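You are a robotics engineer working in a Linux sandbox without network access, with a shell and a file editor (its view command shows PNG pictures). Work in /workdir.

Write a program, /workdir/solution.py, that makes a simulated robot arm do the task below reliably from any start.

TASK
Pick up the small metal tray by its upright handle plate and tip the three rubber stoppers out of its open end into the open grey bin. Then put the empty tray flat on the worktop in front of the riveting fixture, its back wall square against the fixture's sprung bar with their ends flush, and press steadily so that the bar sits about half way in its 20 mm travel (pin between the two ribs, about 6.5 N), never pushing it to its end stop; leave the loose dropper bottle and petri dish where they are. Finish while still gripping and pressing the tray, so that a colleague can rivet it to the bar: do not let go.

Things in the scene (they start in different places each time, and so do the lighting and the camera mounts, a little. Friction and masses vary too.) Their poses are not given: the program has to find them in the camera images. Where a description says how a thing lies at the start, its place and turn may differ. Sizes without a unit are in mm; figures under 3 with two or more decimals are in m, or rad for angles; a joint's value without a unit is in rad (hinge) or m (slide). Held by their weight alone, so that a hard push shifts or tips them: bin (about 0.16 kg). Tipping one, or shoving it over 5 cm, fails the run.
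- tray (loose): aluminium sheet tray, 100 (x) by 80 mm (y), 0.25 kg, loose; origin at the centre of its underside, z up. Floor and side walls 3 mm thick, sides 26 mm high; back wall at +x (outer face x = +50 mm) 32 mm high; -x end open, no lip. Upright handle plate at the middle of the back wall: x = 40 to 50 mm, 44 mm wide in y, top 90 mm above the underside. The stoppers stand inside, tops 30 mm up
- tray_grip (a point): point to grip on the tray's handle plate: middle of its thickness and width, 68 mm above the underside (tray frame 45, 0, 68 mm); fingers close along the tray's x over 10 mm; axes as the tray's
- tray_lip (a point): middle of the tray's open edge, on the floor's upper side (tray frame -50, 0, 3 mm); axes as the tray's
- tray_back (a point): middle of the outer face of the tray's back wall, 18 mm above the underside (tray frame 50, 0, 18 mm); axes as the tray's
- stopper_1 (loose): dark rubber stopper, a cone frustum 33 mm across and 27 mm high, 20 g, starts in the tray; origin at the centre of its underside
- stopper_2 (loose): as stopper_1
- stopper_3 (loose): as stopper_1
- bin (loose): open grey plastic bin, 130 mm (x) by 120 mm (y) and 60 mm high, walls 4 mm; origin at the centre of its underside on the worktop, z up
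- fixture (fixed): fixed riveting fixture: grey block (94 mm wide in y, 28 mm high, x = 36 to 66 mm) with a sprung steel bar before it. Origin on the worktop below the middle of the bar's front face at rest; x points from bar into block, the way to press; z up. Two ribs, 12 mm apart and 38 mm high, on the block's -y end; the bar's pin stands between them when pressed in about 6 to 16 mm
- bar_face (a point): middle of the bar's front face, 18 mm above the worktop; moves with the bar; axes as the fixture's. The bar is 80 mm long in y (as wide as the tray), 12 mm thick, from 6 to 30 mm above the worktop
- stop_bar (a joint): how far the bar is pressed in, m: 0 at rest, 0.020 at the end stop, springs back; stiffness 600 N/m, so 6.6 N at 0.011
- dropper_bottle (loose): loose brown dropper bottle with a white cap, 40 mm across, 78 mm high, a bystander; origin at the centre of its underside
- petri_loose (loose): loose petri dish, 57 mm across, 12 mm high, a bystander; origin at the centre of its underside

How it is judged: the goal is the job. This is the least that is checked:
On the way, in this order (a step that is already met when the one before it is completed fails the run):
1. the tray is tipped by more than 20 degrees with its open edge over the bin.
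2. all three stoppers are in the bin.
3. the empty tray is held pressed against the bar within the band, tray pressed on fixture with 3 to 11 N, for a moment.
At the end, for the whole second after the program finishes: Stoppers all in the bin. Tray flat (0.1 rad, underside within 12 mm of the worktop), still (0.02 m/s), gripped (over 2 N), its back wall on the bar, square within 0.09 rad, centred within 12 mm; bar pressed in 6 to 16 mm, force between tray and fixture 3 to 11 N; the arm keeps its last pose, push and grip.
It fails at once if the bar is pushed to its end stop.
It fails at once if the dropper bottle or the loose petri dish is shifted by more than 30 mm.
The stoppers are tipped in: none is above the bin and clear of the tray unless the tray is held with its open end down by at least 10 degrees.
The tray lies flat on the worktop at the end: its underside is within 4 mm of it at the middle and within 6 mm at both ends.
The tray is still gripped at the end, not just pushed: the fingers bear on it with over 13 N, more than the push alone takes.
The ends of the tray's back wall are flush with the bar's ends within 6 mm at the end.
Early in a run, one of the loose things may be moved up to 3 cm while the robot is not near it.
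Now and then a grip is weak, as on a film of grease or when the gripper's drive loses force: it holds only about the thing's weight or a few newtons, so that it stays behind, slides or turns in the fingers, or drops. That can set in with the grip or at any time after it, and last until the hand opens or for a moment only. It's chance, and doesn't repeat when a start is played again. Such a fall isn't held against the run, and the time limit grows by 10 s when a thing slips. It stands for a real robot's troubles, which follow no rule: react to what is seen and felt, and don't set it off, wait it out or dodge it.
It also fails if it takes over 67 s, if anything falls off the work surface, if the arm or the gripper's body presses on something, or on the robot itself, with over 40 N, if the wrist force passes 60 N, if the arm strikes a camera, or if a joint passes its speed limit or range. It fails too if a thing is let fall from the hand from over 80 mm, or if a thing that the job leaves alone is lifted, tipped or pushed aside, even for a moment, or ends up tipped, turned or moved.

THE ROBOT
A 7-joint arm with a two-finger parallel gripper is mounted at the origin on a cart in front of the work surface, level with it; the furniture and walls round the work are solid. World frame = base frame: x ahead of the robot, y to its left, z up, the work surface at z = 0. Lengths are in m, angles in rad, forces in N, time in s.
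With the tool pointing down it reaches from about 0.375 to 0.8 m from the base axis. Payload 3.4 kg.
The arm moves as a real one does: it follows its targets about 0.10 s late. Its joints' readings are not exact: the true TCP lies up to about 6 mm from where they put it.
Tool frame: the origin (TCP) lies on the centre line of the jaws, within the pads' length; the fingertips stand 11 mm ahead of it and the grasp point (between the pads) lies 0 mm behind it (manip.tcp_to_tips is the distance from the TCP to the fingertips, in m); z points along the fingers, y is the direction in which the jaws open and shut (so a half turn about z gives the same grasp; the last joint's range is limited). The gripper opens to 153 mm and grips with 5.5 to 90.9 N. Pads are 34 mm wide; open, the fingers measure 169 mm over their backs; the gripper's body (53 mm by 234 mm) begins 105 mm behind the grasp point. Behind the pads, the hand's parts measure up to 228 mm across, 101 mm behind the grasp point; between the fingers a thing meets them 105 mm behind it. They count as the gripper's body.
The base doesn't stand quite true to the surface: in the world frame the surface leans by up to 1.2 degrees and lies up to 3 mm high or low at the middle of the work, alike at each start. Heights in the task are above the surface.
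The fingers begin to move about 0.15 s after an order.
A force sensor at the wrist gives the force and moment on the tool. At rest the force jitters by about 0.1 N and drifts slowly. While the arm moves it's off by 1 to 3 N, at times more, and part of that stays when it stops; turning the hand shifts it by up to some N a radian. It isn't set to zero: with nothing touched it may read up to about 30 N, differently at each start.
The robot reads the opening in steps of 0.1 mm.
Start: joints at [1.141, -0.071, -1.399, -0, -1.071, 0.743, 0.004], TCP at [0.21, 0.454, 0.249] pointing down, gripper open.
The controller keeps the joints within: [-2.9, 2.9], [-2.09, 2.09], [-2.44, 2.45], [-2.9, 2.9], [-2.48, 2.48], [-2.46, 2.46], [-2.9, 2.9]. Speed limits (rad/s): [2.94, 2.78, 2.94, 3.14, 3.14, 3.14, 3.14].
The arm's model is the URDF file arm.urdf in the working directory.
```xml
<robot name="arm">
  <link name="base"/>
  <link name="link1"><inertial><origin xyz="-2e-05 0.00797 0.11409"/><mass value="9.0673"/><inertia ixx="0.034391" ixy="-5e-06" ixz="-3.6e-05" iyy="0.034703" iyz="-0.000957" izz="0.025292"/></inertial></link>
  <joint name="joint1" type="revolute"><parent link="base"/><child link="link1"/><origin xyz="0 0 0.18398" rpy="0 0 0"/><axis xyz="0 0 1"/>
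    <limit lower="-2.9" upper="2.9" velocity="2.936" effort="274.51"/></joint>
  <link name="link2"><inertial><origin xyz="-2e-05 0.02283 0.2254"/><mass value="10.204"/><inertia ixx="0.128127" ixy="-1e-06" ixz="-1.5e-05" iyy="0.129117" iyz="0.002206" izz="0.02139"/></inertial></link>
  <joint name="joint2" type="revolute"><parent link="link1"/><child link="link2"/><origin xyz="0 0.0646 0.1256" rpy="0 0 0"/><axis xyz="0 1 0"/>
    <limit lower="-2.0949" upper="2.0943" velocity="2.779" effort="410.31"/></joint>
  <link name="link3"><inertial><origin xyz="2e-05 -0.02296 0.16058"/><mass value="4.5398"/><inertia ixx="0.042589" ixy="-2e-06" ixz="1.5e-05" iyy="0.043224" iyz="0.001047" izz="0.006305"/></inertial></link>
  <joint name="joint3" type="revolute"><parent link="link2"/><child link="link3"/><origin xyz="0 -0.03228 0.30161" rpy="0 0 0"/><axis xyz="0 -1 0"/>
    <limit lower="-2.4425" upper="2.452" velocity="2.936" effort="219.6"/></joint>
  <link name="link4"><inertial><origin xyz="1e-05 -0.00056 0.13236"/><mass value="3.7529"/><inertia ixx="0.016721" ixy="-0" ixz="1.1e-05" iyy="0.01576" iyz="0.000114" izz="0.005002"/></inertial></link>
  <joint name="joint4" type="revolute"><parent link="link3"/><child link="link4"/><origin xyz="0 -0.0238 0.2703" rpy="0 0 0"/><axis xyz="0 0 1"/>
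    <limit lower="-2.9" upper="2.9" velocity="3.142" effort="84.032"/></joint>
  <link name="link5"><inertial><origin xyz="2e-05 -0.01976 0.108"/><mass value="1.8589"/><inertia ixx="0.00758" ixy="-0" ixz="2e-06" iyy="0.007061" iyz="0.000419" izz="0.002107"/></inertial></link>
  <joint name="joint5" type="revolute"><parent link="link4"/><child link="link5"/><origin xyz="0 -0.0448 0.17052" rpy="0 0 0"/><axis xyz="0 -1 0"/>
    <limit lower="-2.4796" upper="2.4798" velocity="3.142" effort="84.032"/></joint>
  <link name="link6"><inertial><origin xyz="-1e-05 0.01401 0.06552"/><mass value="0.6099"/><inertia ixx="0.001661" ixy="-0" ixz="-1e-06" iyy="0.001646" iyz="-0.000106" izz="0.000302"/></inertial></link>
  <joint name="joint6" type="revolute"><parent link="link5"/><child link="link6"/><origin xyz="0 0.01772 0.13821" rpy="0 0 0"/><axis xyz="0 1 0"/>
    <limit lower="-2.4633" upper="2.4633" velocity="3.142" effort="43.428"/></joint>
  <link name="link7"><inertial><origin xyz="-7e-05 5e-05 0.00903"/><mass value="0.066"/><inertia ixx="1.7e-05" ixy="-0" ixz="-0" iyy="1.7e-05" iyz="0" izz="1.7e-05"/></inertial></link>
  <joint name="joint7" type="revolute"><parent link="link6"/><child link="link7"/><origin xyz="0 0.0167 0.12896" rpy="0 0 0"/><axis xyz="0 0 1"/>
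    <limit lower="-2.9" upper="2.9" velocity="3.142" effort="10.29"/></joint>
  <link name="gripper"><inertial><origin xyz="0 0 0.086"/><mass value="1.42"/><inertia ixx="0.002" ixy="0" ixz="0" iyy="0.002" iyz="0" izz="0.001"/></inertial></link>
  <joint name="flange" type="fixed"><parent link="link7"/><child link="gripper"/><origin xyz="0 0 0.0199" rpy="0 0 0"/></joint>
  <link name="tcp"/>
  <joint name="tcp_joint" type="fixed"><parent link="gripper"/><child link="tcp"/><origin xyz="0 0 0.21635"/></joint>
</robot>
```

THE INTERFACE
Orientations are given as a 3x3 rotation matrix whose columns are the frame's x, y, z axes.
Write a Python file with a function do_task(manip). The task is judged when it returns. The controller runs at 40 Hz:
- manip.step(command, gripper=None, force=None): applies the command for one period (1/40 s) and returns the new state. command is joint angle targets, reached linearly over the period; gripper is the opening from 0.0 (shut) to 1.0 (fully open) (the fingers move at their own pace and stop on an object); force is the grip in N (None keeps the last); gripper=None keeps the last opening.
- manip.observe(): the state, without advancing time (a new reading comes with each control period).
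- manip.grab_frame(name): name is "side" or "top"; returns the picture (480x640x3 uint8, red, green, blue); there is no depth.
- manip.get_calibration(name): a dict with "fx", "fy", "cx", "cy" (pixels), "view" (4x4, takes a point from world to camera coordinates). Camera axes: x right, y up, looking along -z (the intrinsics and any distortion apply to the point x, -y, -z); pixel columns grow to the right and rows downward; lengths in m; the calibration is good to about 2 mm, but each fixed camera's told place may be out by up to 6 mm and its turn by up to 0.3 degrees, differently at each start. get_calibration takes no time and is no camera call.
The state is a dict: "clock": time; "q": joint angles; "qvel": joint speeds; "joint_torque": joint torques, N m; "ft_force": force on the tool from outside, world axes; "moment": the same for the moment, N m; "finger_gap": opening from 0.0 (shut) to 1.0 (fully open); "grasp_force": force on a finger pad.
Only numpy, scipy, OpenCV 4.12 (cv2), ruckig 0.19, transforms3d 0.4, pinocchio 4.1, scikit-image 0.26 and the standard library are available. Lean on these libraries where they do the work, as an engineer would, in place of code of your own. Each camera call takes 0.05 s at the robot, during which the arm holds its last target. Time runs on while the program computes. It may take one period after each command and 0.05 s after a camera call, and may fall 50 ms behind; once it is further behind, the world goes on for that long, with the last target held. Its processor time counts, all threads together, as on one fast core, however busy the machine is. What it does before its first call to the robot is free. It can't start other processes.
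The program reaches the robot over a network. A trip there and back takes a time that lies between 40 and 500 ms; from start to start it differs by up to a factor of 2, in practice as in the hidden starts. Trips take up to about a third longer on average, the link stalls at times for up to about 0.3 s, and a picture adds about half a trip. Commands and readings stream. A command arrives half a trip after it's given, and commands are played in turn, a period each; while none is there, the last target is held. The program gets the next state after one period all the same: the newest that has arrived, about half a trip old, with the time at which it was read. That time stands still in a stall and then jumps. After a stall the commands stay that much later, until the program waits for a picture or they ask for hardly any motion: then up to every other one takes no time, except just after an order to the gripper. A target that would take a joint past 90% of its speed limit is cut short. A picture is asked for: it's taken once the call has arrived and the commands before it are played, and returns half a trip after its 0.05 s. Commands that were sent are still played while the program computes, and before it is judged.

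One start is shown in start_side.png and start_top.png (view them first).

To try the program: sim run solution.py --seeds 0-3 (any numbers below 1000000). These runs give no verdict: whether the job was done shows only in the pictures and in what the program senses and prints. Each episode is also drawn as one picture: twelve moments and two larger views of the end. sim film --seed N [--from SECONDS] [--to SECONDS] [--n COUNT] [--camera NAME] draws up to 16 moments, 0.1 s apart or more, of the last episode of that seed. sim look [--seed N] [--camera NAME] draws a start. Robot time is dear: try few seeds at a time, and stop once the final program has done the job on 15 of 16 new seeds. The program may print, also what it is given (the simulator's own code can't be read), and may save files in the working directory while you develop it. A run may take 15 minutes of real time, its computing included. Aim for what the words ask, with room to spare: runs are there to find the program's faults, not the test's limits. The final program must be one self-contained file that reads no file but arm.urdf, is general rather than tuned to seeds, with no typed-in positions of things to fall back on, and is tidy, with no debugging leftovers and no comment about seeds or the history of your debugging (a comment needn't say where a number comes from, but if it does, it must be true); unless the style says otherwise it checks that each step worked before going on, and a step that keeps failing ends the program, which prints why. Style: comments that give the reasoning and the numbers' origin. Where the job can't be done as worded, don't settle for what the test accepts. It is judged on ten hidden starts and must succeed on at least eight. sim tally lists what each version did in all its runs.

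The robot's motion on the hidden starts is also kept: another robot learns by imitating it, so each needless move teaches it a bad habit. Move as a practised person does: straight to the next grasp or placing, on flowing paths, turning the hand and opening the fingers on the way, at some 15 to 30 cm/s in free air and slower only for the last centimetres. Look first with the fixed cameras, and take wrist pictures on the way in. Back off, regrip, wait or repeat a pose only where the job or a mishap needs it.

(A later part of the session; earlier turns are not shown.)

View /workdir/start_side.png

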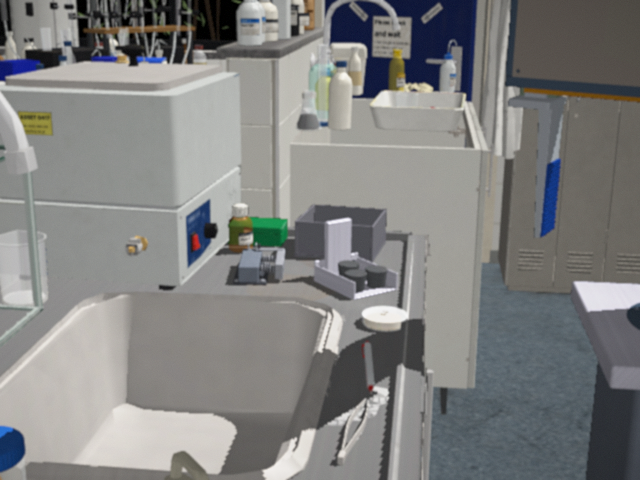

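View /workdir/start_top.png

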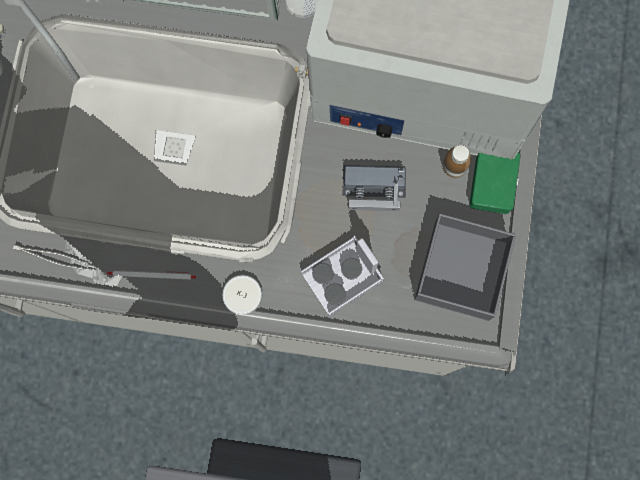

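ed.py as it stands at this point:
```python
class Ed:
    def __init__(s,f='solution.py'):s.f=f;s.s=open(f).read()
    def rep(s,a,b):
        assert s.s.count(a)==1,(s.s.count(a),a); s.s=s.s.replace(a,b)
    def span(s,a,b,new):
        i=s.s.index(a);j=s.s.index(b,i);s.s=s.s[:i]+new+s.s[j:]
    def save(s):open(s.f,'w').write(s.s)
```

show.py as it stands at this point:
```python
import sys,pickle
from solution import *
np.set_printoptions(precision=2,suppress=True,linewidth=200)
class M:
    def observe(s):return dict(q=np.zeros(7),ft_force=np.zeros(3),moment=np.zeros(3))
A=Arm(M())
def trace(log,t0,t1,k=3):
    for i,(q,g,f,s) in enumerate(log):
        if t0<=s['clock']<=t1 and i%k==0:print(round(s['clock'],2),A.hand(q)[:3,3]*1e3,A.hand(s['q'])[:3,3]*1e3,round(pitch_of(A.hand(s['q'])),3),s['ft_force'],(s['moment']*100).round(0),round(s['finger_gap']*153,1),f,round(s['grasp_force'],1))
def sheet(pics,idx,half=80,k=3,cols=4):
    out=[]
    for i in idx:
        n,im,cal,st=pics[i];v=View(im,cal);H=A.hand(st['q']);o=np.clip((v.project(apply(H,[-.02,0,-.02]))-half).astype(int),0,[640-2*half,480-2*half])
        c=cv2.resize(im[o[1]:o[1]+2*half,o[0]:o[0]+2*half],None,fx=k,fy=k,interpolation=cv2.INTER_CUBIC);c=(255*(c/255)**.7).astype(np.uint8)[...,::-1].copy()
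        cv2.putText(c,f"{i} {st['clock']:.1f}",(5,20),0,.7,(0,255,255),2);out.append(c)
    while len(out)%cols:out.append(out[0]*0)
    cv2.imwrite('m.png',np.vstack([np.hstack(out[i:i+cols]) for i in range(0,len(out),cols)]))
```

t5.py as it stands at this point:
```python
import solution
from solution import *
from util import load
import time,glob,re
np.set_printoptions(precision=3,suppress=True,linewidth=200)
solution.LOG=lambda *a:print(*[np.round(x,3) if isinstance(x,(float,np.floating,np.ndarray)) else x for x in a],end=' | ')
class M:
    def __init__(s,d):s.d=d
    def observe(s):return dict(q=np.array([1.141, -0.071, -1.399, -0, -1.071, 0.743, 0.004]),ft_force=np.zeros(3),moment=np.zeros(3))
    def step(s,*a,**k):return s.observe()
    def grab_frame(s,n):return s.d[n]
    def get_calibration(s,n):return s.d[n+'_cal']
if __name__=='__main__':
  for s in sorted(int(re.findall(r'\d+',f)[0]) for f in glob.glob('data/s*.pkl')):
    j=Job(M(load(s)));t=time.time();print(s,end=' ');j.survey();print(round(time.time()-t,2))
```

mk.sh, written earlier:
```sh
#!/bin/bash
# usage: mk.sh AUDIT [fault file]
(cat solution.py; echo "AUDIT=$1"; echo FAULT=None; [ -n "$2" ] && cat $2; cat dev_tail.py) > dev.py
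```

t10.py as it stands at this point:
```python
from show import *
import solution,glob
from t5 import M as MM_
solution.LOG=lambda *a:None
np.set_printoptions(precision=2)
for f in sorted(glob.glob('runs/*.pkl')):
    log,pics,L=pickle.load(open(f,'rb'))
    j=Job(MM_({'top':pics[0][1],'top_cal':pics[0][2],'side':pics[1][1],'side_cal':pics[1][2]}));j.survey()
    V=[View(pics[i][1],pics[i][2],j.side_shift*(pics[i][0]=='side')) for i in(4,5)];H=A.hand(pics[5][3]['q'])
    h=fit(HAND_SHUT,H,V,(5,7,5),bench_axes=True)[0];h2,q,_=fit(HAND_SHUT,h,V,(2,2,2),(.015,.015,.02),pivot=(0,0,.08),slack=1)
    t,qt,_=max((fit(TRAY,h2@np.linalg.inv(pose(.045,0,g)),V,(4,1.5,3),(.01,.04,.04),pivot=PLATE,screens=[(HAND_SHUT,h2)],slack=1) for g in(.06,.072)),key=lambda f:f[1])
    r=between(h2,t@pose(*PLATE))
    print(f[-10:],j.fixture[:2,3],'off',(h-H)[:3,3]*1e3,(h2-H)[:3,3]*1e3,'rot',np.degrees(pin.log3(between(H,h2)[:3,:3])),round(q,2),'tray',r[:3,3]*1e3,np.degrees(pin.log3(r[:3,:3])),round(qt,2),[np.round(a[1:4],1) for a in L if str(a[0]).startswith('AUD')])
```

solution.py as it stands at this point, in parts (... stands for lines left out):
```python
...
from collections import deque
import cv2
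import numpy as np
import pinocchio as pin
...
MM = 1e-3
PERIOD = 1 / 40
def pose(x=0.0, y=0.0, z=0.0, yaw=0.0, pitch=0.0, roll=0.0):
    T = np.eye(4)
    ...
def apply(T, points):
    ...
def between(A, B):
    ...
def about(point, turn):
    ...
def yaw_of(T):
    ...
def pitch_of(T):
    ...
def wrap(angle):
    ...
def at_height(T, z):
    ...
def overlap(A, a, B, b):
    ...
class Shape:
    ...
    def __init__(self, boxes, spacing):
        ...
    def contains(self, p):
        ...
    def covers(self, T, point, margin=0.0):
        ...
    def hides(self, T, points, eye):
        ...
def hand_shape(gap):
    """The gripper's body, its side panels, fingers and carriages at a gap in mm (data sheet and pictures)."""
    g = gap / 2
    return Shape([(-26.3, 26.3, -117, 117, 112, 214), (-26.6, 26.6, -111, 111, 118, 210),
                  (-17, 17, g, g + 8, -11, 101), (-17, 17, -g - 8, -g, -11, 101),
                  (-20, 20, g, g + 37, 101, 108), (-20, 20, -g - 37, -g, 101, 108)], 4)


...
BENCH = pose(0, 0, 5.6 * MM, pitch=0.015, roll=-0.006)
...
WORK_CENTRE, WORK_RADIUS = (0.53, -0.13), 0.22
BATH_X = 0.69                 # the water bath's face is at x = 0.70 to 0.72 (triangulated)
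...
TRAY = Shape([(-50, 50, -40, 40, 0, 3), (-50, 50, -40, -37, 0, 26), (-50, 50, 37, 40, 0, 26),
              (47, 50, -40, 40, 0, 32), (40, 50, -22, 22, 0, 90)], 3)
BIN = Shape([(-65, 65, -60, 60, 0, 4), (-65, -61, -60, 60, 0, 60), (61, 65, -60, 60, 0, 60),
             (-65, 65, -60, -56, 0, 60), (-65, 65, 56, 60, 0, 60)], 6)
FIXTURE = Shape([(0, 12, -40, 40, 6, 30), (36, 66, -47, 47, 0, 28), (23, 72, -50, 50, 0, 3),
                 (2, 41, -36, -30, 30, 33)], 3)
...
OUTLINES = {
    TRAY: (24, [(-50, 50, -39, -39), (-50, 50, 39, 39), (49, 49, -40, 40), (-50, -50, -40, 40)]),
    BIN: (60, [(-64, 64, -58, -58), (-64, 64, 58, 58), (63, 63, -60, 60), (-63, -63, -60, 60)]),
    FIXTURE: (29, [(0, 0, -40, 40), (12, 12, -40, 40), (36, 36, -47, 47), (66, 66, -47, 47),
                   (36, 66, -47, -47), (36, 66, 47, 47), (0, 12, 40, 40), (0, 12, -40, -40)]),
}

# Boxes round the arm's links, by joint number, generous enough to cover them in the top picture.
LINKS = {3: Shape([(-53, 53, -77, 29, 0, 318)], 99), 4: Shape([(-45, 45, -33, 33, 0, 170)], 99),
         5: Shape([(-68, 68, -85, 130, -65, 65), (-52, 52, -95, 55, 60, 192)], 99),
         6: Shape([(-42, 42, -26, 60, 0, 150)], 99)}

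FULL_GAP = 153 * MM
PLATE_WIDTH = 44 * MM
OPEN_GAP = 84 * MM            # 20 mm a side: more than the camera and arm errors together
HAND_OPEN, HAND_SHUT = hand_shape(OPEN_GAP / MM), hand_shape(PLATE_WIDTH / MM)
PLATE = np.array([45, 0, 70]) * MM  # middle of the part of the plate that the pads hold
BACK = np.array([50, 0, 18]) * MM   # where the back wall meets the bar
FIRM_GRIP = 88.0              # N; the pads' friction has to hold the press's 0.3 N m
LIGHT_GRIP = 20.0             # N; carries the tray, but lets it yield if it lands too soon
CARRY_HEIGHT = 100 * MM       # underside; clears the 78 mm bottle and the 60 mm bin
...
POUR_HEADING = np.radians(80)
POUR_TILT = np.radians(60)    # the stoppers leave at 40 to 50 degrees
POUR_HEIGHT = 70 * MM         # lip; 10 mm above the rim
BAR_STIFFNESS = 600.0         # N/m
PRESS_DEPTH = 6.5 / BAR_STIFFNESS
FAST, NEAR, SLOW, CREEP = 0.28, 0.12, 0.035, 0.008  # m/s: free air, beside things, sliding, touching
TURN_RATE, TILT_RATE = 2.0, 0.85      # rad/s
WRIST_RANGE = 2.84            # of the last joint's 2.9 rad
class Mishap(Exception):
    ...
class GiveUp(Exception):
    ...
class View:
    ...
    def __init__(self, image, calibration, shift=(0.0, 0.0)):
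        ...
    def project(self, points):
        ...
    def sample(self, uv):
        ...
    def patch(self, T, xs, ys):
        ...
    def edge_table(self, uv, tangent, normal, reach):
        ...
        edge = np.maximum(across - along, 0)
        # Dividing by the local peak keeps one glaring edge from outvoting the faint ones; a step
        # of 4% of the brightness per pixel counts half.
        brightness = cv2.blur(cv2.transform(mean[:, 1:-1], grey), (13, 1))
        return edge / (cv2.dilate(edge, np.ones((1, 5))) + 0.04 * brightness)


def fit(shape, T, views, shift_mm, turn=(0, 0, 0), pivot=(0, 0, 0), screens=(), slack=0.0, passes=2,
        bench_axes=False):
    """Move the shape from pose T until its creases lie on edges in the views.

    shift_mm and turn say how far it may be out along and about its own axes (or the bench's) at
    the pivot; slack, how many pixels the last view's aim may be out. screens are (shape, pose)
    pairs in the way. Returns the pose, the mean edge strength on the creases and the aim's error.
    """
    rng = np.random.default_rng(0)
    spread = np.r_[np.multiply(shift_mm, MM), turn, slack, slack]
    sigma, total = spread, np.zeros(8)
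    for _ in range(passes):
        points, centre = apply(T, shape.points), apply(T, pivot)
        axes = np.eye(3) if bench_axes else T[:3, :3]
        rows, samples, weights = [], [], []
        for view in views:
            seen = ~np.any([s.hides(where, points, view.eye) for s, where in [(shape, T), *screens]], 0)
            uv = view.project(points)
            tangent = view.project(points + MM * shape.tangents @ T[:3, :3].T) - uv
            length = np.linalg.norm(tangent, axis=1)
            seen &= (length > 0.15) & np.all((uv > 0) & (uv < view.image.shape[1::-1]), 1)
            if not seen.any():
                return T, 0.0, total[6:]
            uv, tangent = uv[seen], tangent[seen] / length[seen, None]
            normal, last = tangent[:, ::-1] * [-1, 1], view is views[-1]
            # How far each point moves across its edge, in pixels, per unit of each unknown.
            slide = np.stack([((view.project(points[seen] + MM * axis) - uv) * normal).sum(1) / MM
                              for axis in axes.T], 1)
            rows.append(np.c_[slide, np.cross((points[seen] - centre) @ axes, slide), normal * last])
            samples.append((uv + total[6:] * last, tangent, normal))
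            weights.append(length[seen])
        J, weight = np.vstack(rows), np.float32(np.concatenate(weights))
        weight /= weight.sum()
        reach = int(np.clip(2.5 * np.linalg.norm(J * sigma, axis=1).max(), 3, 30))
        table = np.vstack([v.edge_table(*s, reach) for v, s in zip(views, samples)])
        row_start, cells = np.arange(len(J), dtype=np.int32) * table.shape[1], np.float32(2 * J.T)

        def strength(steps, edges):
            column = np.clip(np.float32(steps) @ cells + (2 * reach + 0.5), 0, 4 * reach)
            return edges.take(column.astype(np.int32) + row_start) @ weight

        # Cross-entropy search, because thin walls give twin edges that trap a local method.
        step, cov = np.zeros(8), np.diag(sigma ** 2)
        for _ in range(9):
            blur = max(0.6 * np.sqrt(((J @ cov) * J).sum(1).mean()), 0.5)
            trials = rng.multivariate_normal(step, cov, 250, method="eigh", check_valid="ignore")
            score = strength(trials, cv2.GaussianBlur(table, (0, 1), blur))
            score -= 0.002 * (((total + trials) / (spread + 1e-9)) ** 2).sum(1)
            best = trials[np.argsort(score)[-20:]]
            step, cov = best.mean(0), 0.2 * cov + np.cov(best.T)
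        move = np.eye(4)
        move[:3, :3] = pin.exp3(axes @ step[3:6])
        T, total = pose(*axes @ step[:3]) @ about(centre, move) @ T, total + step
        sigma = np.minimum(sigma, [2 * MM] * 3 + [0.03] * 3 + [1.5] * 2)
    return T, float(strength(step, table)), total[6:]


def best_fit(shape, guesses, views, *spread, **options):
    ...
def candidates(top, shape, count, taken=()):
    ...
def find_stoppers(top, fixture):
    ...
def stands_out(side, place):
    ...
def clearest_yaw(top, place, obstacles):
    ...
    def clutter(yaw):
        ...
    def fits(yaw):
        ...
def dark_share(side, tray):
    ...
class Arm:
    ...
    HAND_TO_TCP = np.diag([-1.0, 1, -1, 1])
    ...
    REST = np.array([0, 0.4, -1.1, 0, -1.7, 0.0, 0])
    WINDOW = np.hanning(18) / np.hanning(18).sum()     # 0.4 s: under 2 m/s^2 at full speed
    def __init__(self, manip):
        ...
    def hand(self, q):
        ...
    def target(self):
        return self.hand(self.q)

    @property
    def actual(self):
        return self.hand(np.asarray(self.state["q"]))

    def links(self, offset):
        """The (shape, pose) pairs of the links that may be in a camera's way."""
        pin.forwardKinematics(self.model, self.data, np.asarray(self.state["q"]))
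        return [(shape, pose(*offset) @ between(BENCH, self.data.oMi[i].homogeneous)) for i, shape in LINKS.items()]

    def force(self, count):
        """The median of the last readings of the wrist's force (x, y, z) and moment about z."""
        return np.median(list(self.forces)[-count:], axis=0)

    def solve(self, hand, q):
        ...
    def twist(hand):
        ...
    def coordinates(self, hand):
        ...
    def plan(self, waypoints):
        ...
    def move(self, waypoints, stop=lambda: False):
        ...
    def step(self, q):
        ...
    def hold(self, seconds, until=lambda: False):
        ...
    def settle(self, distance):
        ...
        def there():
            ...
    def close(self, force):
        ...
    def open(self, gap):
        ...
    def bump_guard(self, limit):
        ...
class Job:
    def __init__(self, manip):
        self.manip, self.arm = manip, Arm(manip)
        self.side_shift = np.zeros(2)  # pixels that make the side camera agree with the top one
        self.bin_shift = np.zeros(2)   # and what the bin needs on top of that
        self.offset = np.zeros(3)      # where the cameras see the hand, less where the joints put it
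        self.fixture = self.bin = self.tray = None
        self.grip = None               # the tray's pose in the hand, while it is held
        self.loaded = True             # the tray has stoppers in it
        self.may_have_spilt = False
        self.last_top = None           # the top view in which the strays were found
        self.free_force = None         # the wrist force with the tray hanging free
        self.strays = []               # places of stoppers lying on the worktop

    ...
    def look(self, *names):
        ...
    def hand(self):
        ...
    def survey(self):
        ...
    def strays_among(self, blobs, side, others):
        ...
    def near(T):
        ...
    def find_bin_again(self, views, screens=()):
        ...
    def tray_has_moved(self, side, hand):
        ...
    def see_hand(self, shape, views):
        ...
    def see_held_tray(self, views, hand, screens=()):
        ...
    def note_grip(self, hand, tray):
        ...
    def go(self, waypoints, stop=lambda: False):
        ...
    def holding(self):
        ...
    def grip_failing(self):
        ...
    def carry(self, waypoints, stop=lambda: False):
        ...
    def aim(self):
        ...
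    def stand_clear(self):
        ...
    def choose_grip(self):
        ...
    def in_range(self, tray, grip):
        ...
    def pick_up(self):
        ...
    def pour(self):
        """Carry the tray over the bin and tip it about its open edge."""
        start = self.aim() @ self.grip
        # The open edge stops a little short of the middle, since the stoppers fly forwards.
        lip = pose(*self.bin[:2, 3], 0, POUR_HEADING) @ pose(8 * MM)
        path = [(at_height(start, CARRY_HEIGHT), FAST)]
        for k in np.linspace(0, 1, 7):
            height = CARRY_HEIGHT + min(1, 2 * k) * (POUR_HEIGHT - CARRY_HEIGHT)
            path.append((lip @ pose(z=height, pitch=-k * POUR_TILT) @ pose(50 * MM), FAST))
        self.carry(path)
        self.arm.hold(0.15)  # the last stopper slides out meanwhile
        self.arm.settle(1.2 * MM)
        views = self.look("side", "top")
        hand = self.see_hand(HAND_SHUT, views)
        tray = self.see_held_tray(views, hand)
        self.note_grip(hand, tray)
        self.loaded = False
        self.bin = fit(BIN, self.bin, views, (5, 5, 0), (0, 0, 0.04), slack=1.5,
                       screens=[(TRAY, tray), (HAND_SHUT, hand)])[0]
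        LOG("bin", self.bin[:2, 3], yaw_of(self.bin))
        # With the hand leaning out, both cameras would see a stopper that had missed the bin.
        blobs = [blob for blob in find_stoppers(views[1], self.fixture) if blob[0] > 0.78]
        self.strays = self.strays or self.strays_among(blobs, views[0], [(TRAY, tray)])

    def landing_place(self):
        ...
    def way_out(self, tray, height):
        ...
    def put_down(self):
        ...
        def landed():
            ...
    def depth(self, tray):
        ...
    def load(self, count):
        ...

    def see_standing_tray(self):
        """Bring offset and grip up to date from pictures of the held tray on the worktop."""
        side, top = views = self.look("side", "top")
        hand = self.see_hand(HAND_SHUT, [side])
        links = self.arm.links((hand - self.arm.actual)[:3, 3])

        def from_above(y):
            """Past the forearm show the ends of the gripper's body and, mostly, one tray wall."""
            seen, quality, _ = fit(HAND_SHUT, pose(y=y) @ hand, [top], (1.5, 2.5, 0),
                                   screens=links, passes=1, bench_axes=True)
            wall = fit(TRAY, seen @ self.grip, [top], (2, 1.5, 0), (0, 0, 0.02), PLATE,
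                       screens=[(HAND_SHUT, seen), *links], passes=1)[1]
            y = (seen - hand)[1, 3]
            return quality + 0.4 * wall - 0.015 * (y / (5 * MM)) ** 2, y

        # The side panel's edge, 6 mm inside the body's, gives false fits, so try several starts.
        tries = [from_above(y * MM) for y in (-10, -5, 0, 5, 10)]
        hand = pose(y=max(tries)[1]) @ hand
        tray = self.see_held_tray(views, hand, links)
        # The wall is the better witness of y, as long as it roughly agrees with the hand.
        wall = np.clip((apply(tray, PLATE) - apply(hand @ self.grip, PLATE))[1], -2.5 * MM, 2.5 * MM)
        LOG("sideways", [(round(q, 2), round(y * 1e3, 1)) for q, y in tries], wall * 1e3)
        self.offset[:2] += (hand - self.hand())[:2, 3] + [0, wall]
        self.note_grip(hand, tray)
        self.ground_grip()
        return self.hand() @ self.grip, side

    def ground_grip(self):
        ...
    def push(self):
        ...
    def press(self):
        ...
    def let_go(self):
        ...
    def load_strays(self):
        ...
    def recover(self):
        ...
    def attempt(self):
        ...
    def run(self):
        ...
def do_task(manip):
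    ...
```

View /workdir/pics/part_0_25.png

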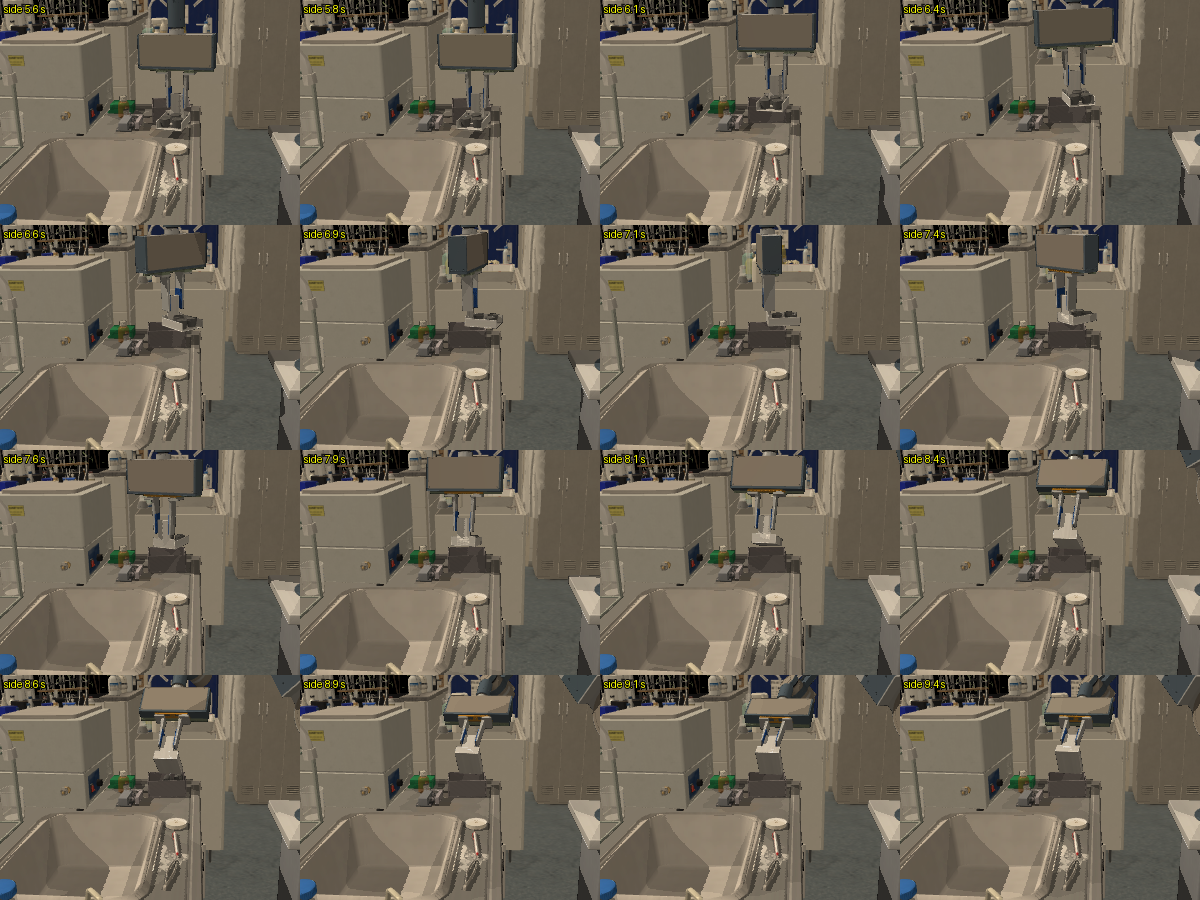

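```bash
cd /workdir; python - <<'E'
from ed import *
e=Ed()
e.span('''    return Shape([(-26.3''',"\n\n# ----",'''    half = [(-26.6, 26.6, 111, 117, 112, 214), (-17, 17, g, g + 8, -11, 101), (-20, 20, g, g + 37, 101, 108)]
    return Shape([(-26.3, 26.3, -111, 111, 118, 213.7), (-26.6, 26.6, -111, 111, 112, 118)]
                 + half + [(x0, x1, -y1, -y0, z0, z1) for x0, x1, y0, y1, z0, z1 in half], 4)
''')
e.rep('''"""The gripper's body, its side panels, fingers and carriages at a gap in mm (data sheet and pictures)."""''','''"""The gripper at a gap in mm: body, end caps, fingers and carriages, as told and as pictured."""''')
e.span("# Boxes round the arm's links","FULL_GAP = 153",'''# What the arm's links, by joint number, cover in the top picture while the hand is upright.
LINKS = {3: Shape([(-10, 10, -77, 29, 0, 318)], 99), 4: Shape([(-45, 45, -33, 33, 0, 170)], 99),
         5: Shape([(-66, 66, -85, 130, -15, 15), (-47, 47, -95, 55, 125, 150)], 99),
         6: Shape([(-36, 36, -20, 53, 0, 150)], 99)}

''')
e.rep('''            if not seen.any():
                return T, 0.0, total[6:]
''','''            if not seen.any():
                continue
''')
e.rep("samples.append((uv + total[6:] * last, tangent, normal))","samples.append((view, uv + total[6:] * last, tangent, normal))")
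e.rep('''        J, weight = np.vstack(rows), np.float32(np.concatenate(weights))
        weight /= weight.sum()
''','''        if not rows:
            return T, CHANCE, total[6:]
        # A few points can fit anything, so ten more that score by chance are counted in.
        J, weight = np.vstack(rows), np.float32(np.concatenate(weights))
        weight /= weight.sum() + 10 * weight.mean()
''')
e.rep("[v.edge_table(*s, reach) for v, s in zip(views, samples)]","[view.edge_table(*lines, reach) for view, *lines in samples]")
e.rep("return T, float(strength(step, table)), total[6:]","return T, float(strength(step, table) + CHANCE * (1 - weight.sum())), total[6:]")
e.rep('''def fit(shape''','''CHANCE = 0.3  # the edge strength that a wrong fit reaches; a right one has 0.45 to 0.7


def fit(shape''')
e.span("        links = self.arm.links(","        # The wall is the better witness",'''
        def from_above(y):
            """Past the forearm show the ends of the gripper's body and, often, one tray wall."""
            guess = pose(y=y) @ hand
            links = self.arm.links(guess)
            seen, body, _ = fit(HAND_SHUT, guess, [top], (1.5, 2, 0), screens=links, passes=1, bench_axes=True)
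            wall = fit(TRAY, seen @ self.grip, [top], (2, 1.5, 0), (0, 0, 0.02), PLATE,
                       screens=[(HAND_SHUT, seen), *links], passes=1)[1]
            y = (seen - hand)[1, 3]
            return body + 0.4 * wall - 0.015 * (y / self.y_doubt) ** 2, y

        # An end cap's two edges, 6 mm apart, can be taken for each other, so try several starts.
        tries = [from_above(k * self.y_doubt) for k in (-2, -1, 0, 1, 2)]
        hand, self.y_doubt = pose(y=max(tries)[1]) @ hand, 2 * MM
        tray = self.see_held_tray(views, hand, self.arm.links(hand))
''')
e.rep('''    def links(self, offset):
        """The (shape, pose) pairs of the links that may be in a camera's way."""
        pin.forwardKinematics(self.model, self.data, np.asarray(self.state["q"]))
        return [(shape, pose(*offset) @ between(BENCH, self.data.oMi[i].homogeneous)) for i, shape in LINKS.items()]
''','''    def links(self, hand):
        """The (shape, pose) pairs of the links in a camera's way, if the hand is at that pose."""
        shift = pose(*(hand - self.actual)[:3, 3])
        return [(shape, shift @ between(BENCH, self.data.oMi[i].homogeneous)) for i, shape in LINKS.items()]
''')
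e.rep("        self.fixture = self.bin = self.tray = None\n","        self.y_doubt = 4.5 * MM        # how far its y may be out\n        self.fixture = self.bin = self.tray = None\n")
e.rep('''        # The open edge stops a little short of the middle, since the stoppers fly forwards.
        lip = pose(*self.bin[:2, 3], 0, POUR_HEADING) @ pose(8 * MM)''','''        # The stoppers fly forwards, so the open edge stops short of the middle. That leaves
        # room on all sides even if the bin is moved by 3 cm after the last look.
        lip = pose(*self.bin[:2, 3], 0, POUR_HEADING) @ pose(17 * MM)''')
e.span("        self.bin = fit(BIN, self.bin, views, (5, 5, 0)","        # With the hand leaning out",'''        self.find_bin_again(views[1:], [(TRAY, tray), (HAND_SHUT, hand)])
''')
e.save()
E
cat > t15.py <<'E'
# replay the standing-tray look on saved pictures, with a deliberately wrong y prior
from show import *
import solution,glob,t1,sys,time
from t5 import M as MM_
solution.LOG=lambda *a:None
np.set_printoptions(precision=1)
for f in sorted(glob.glob('runs/*.pkl'))[-int(sys.argv[1]):]:
    log,pics,L=pickle.load(open(f,'rb'));print(f,[np.round(a[1:4],1) for a in L if str(a[0]).startswith('AUD')])
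    j=Job(MM_({'top':pics[0][1],'top_cal':pics[0][2],'side':pics[1][1],'side_cal':pics[1][2]}));j.survey()
    for i in range(2,len(pics)-1):
        if pics[i][0]=='side' and pics[i+1][0]=='top' and pics[i+1][3]['clock']-pics[i][3]['clock']<.3:
            st=pics[i+1][3];H=A.hand(st['q'])
            if H[2,3]>.09:continue
            j.look=lambda *n:[View(pics[k][1],pics[k][2],j.side_shift*(pics[k][0]=='side')) for k in(i,i+1)];r=[]
            for y0 in(-5,0,5):
                j.arm.state=st;j.arm.q=st['q'];j.offset=np.array([0,y0*MM,0]);j.y_doubt=4.5*MM;j.grip=np.linalg.inv(pose(.045,0,H[2,3]));o=[]
                solution.LOG=lambda *a:o.append(a) if a[0]=='sideways' else None
                try:t,_=j.see_standing_tray()
                except Mishap as m:r.append(str(m));continue
                q=sorted(o[0][1])[::-1];alt=[a for a in q if abs(a[1]-q[0][1])>3]
                r.append(f"off {j.offset[1]*1e3:.1f} wall {o[0][2]:.1f} lat {apply(between(j.fixture,t),BACK)[1]*1e3:.1f} margin {q[0][0]-alt[0][0] if alt else 9:.2f}")
            solution.LOG=lambda *a:None;print(i,' | '.join(r))
E
python t15.py 4
```

```text
runs/r1799222125989987682.pkl [array([10.1,  1.1, -0.1])]
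6 off 5.7 wall 2.2 lat 1.9 margin 0.20 | off 5.7 wall 2.4 lat 1.9 margin 0.12 | off 5.3 wall 2.4 lat 1.2 margin 0.17
8 off 5.4 wall 2.1 lat 1.6 margin 0.10 | off 5.4 wall 2.4 lat 1.5 margin 0.16 | off 5.4 wall 2.5 lat 1.4 margin 0.15
10 off 5.4 wall 1.9 lat 1.8 margin 0.16 | off 5.4 wall 2.0 lat 1.6 margin 0.11 | off 5.4 wall 2.4 lat 1.5 margin 0.19
runs/r1799222151606835784.pkl []
13 off 3.0 wall 0.3 lat 12.2 margin 0.15 | off 3.2 wall 0.4 lat 12.4 margin 0.13 | off 2.8 wall 0.0 lat 12.0 margin 0.11
15 off 2.7 wall 0.2 lat 11.4 margin 0.09 | off 2.4 wall -0.4 lat 10.8 margin 0.16 | off 2.3 wall 0.0 lat 10.6 margin 0.11
runs/r1799222322683362648.pkl [array([ 9.5,  0.9, -0.4])]
8 off 2.8 wall 0.1 lat 2.7 margin 0.15 | off 3.0 wall 0.1 lat 2.8 margin 0.12 | off 2.9 wall 0.4 lat 2.7 margin 0.07
10 off 2.8 wall 0.4 lat 0.3 margin 0.16 | off 2.9 wall 0.1 lat 0.3 margin 0.14 | off 2.7 wall 0.1 lat 0.1 margin 0.06
12 off 2.6 wall 0.1 lat 0.1 margin 0.14 | off 2.7 wall -0.1 lat 0.3 margin 0.12 | off 2.7 wall 0.2 lat 0.1 margin 0.06
runs/r1799222360993091189.pkl []
6 off 0.8 wall 1.6 lat 6.8 margin 0.20 | off -0.2 wall 0.6 lat 5.7 margin 0.17 | off -0.1 wall 0.5 lat 5.8 margin 0.11
8 off 0.4 wall 1.2 lat 6.2 margin 0.22 | off 0.5 wall 1.2 lat 6.3 margin 0.18 | off 0.4 wall 1.0 lat 6.2 margin 0.06
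10 off 0.4 wall 0.7 lat 14.5 margin 0.21 | off 0.2 wall 1.1 lat 14.3 margin 0.17 | off 0.2 wall 0.9 lat 14.3 margin 0.10
12 off 0.6 wall 1.5 lat 9.5 margin 0.18 | off 0.6 wall 0.6 lat 9.4 margin 0.17 | off 0.5 wall 1.1 lat 9.3 margin 0.09
21 off 0.8 wall 1.4 lat 5.6 margin 0.25 | off 0.7 wall 1.2 lat 5.4 margin 0.25 | off 0.4 wall 1.1 lat 5.1 margin 0.09
23 the tray has slipped in the fingers | the tray has slipped in the fingers | the tray has slipped in the fingers
```

```bash
cd /workdir; python - <<'E'
from ed import *
e=Ed();e.rep("[(round(q, 2), round(y * 1e3, 1)) for q, y in tries]","[(round(float(q), 2), round(float(y) * 1e3, 1)) for q, y in tries]");e.save()
E
LIMIT=48 ./mk.sh 1; sim run dev.py --seeds 24,25,28,30 | grep -v ' hand '
```

```text
seed 24: ran (40.03 s, 1.82 s of it while the program computed)
  peaks (forces smoothed over 0.04 s; joint_speed as a share of its limit): {'wrist_N': 15.24, 'joint_speed': 0.74}
  printed:
     0.29 survey 0.551 [ 0.507 -0.108] 2.257 [ 0.485 -0.265] [ 0.605 -0.037] 0.014
     0.29 stray? 0.84 [ 0.443 -0.025] False 0.763
     0.29 stray? 0.721 [ 0.587 -0.184] False -0.3
     0.29 stoppers 2 0 [array([ 0.443, -0.025,  0.   ])] [0.91, 0.84, 0.81, 0.72, 0.72]
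     3.57 moved? 0.371 0.4 [ 3.509 -8.815]
     3.57 bin 0.584 [ 0.476 -0.294] 3.027
     5.76 held 0.52 0.369 [-8.078 -0.928 -0.886] 0.004 0.005 yaw -0.047
     8.72 held 0.623 0.576 [-5.922  0.875 -1.271] 0.001 -1.045 yaw -0.017
     8.72 bin 0.659 [ 0.475 -0.294] 3.026
    12.70 touch 0.354 1.833
    15.13 bin 0.676 [ 0.475 -0.294] 3.016
    15.13 survey 0.552 [ 0.542 -0.028] 0.017 [ 0.475 -0.294] [ 0.605 -0.037] 0.014
    15.13 stray? 0.827 [ 0.443 -0.025] False 0.989
    15.13 stray? 0.708 [ 0.587 -0.184] False -0.025
    15.13 stray? 0.696 [0.374 0.089] False 0.724
    15.13 stoppers 0 2 [array([ 0.443, -0.025,  0.   ])] [0.87, 0.83, 0.82, 0.71, 0.71, 0.7]
    22.21 moved? 0.421 0.447 [ 6.404 -6.934]
    22.21 bin 0.605 [ 0.476 -0.294] 3.02
    24.38 held 0.536 0.513 [ 5.812  0.17  -1.488] 0.001 -0.002 yaw 0.031
    27.70 held 0.626 0.463 [ 7.134  0.826 -1.197] -0.018 -1.063 yaw 0.038
    27.70 bin 0.66 [ 0.475 -0.295] 3.015
    31.68 touch 0.319 1.863
    32.02 held 0.514 0.4 [-1.956  1.842  1.933] 0.033 0.032 yaw -0.001
    32.02 sideways [(0.3, -10.4), (0.39, -2.2), (0.58, 1.8), (0.78, 8.7), (0.79, 8.0)] 1.814
    32.02 dark 0.004 depth -0.013
    33.61 pushed 1.475 -0.017 0.679 12.67
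    33.95 held 0.474 0.429 [-0.354  1.761  0.359] -0.007 -0.004 yaw 0.007
    33.95 sideways [(0.79, -1.9), (0.8, -1.8), (0.79, -1.7), (0.8, -1.7), (0.61, 4.2)] 1.762
    34.23 press 9.527 10.631 [5.969 1.801 0.185] -0.004
    Holding the tray on the bar: 9.5 mm in, 6.0 N, -0.1 mm from flush.
    34.23 finished True
    35.17 held 0.47 0.41 [ 1.064  1.659 -1.376] 0.023 0.02 yaw -0.004
    35.17 sideways [(0.75, -1.9), (0.82, -1.7), (0.79, -1.7), (0.78, -1.7), (0.58, 4.2)] 1.664
    35.17 after [5.867 1.87  0.184] 10.018 0.02
    38.63 AUDIT depth,lateral,yaw 9.647 1.236 -0.753 0.567 in bin 4
    runs/r1799222539446862199.pkl
seed 25: ran (21.47 s, 1.2 s of it while the program computed)
  peaks (forces smoothed over 0.04 s; joint_speed as a share of its limit): {'wrist_N': 15.16, 'joint_speed': 0.63}
  printed:
     0.23 survey 0.559 [ 0.451 -0.058] -1.791 [ 0.465 -0.214] [ 0.558 -0.12 ] -0.058
     0.23 stray? 0.693 [ 0.404 -0.021] False -0.065
     0.23 stoppers 3 0 [] [0.85, 0.81, 0.79, 0.69, 0.64]
     3.44 moved? 0.496 0.516 [-0.022  0.063]
     3.44 bin 0.486 [ 0.465 -0.217] -3.049
     5.53 held 0.49 0.421 [-0.24  -0.197  0.365] 0.004 0.004 yaw -0.011
     9.54 held 0.545 0.508 [1.677 1.159 0.674] 0.0 -1.044 yaw -0.006
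     9.54 bin 0.604 [ 0.481 -0.228] -3.051
    13.44 touch 0.481 1.745
    13.68 held 0.525 0.472 [-2.132  0.914 -0.093] 0.006 0.005 yaw 0.002
    13.68 sideways [(0.52, -6.7), (0.71, -0.8), (0.72, -0.4), (0.5, 2.4), (0.56, 5.3)] 1.035
    13.68 dark 0.0 depth -0.013
    15.25 pushed 1.45 0.0 0.503 12.07
    15.48 held 0.552 0.485 [-0.004  1.12   0.182] 0.005 0.009 yaw 0.0
    15.48 sideways [(0.74, -1.3), (0.72, -1.3), (0.75, -1.0), (0.73, -1.3), (0.58, 4.6)] 1.118
    15.73 press 9.354 9.572 [6.741 2.413 0.078] 0.009
    Holding the tray on the bar: 9.4 mm in, 6.7 N, -0.4 mm from flush.
    15.73 finished True
    16.57 held 0.543 0.476 [0.101 1.12  0.38 ] -0.001 0.008 yaw 0.0
    16.57 sideways [(0.75, -1.3), (0.76, -1.4), (0.75, -1.2), (0.67, -2.8), (0.57, 4.6)] 1.112
    16.57 after [6.572 2.363 0.079] 9.24 0.008
    20.09 AUDIT depth,lateral,yaw 10.223 0.469 0.208 0.675 in bin 2
    runs/r1799222507054335480.pkl
seed 28: ran (16.39 s, 1.02 s of it while the program computed)
  peaks (forces smoothed over 0.04 s; joint_speed as a share of its limit): {'wrist_N': 15.33, 'joint_speed': 0.68}
  printed:
     0.23 survey 0.53 [ 0.51  -0.031] 2.406 [ 0.509 -0.283] [ 0.598 -0.114] -0.179
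     0.23 stray? 0.827 [ 0.442 -0.13 ] False 0.877
     0.23 stray? 0.673 [ 0.612 -0.211] True -0.206
     0.23 stoppers 2 0 [array([ 0.4415, -0.13  ,  0.    ])] [0.93, 0.86, 0.83, 0.7, 0.67]
     3.17 moved? 0.399 0.414 [3.02  6.046]
     3.17 bin 0.54 [ 0.508 -0.281] 0.126
     5.27 held 0.477 0.368 [-7.527 -1.297 -2.105] -0.001 0.002 yaw -0.04
     8.32 held 0.629 0.595 [-7.793  0.55  -2.629] 0.003 -1.042 yaw -0.023
     8.32 bin 0.682 [ 0.49  -0.269] 0.142
    12.30 touch 0.276 1.713
    14.82 bin 0.725 [ 0.49  -0.269] 0.14
    14.82 survey 0.366 [ 0.655 -0.297] 3.126 [ 0.49  -0.269] [ 0.598 -0.114] -0.179
    Stopping the tray is not standing upright on the worktop
    14.82 finished False
    runs/r1799222499387105586.pkl
seed 30: ran (29.42 s, 1.65 s of it while the program computed)
  peaks (forces smoothed over 0.04 s; joint_speed as a share of its limit): {'wrist_N': 25.62, 'joint_speed': 0.7}
  printed:
     0.27 survey 0.577 [ 0.455 -0.081] -0.913 [ 0.504 -0.292] [ 0.585 -0.08 ] 0.027
     0.27 stray? 0.71 [ 0.611 -0.264] False 0.802
     0.27 stoppers 3 0 [] [0.91, 0.87, 0.82, 0.71]
     3.62 moved? 0.437 0.448 [-0.044  1.701]
     3.62 bin 0.588 [ 0.521 -0.282] 3.02
     5.78 held 0.428 0.416 [-3.958 -0.442 -4.258] -0.113 -0.115 yaw -0.002
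    Trying again: the tray has slipped in the fingers.
     9.22 bin 0.63 [ 0.52 -0.28] 3.026
     9.22 survey 0.546 [ 0.451 -0.081] -0.91 [ 0.52 -0.28] [ 0.585 -0.08 ] 0.027
     9.22 stray? 0.692 [ 0.611 -0.264] False 0.504
     9.22 stoppers 3 0 [] [0.9, 0.89, 0.82, 0.69, 0.69]
    11.14 moved? 0.443 0.458 [-0.388  0.831]
    11.14 bin 0.576 [ 0.521 -0.282] 3.018
    13.32 held 0.441 0.416 [-0.845 -0.782  0.153] -0.009 -0.012 yaw -0.027
    16.99 held 0.603 0.537 [-0.999  0.934 -0.065] -0.012 -1.057 yaw -0.009
    16.99 bin 0.609 [ 0.52 -0.28] 3.023
    21.03 touch 0.434 3.126
    21.49 held 0.573 0.524 [-0.554  0.555 -2.321] 0.031 0.03 yaw -0.002
    21.49 sideways [(0.58, -8.7), (0.77, -3.5), (0.79, -3.0), (0.71, 2.2), (0.51, 5.0)] 0.54
    21.49 dark 0.0 depth -0.012
    23.01 pushed 1.4 0.007 0.931 12.173
    23.32 held 0.551 0.515 [-0.751  2.1   -1.244] 0.002 0.005 yaw 0.004
    23.32 sideways [(0.78, -1.8), (0.78, -1.7), (0.78, -1.1), (0.83, -1.6), (0.78, 0.4)] 2.074
    23.57 press 9.817 10.364 [ 6.033  2.327 -0.141] 0.005
    Holding the tray on the bar: 9.8 mm in, 6.0 N, 0.6 mm from flush.
    23.57 finished True
    24.48 held 0.557 0.522 [ 0.371  0.874 -0.76 ] 0.005 0.01 yaw -0.003
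    24.48 sideways [(0.77, -1.2), (0.76, -1.5), (0.76, -2.0), (0.73, -2.2), (0.66, 4.5)] 0.888
    24.48 after [ 6.034  2.36  -0.145] 10.122 0.01
    28.02 AUDIT depth,lateral,yaw 9.521 0.539 0.561 0.62 in bin 0
    runs/r1799222527926701049.pkl
seed 24 drawn, picture: /workdir/pics/film_40_24.png
seed 25 drawn, picture: /workdir/pics/film_40_25.png
seed 28 drawn, picture: /workdir/pics/film_40_28.png
seed 30 drawn, picture: /workdir/pics/film_40_30.png
4 run
```

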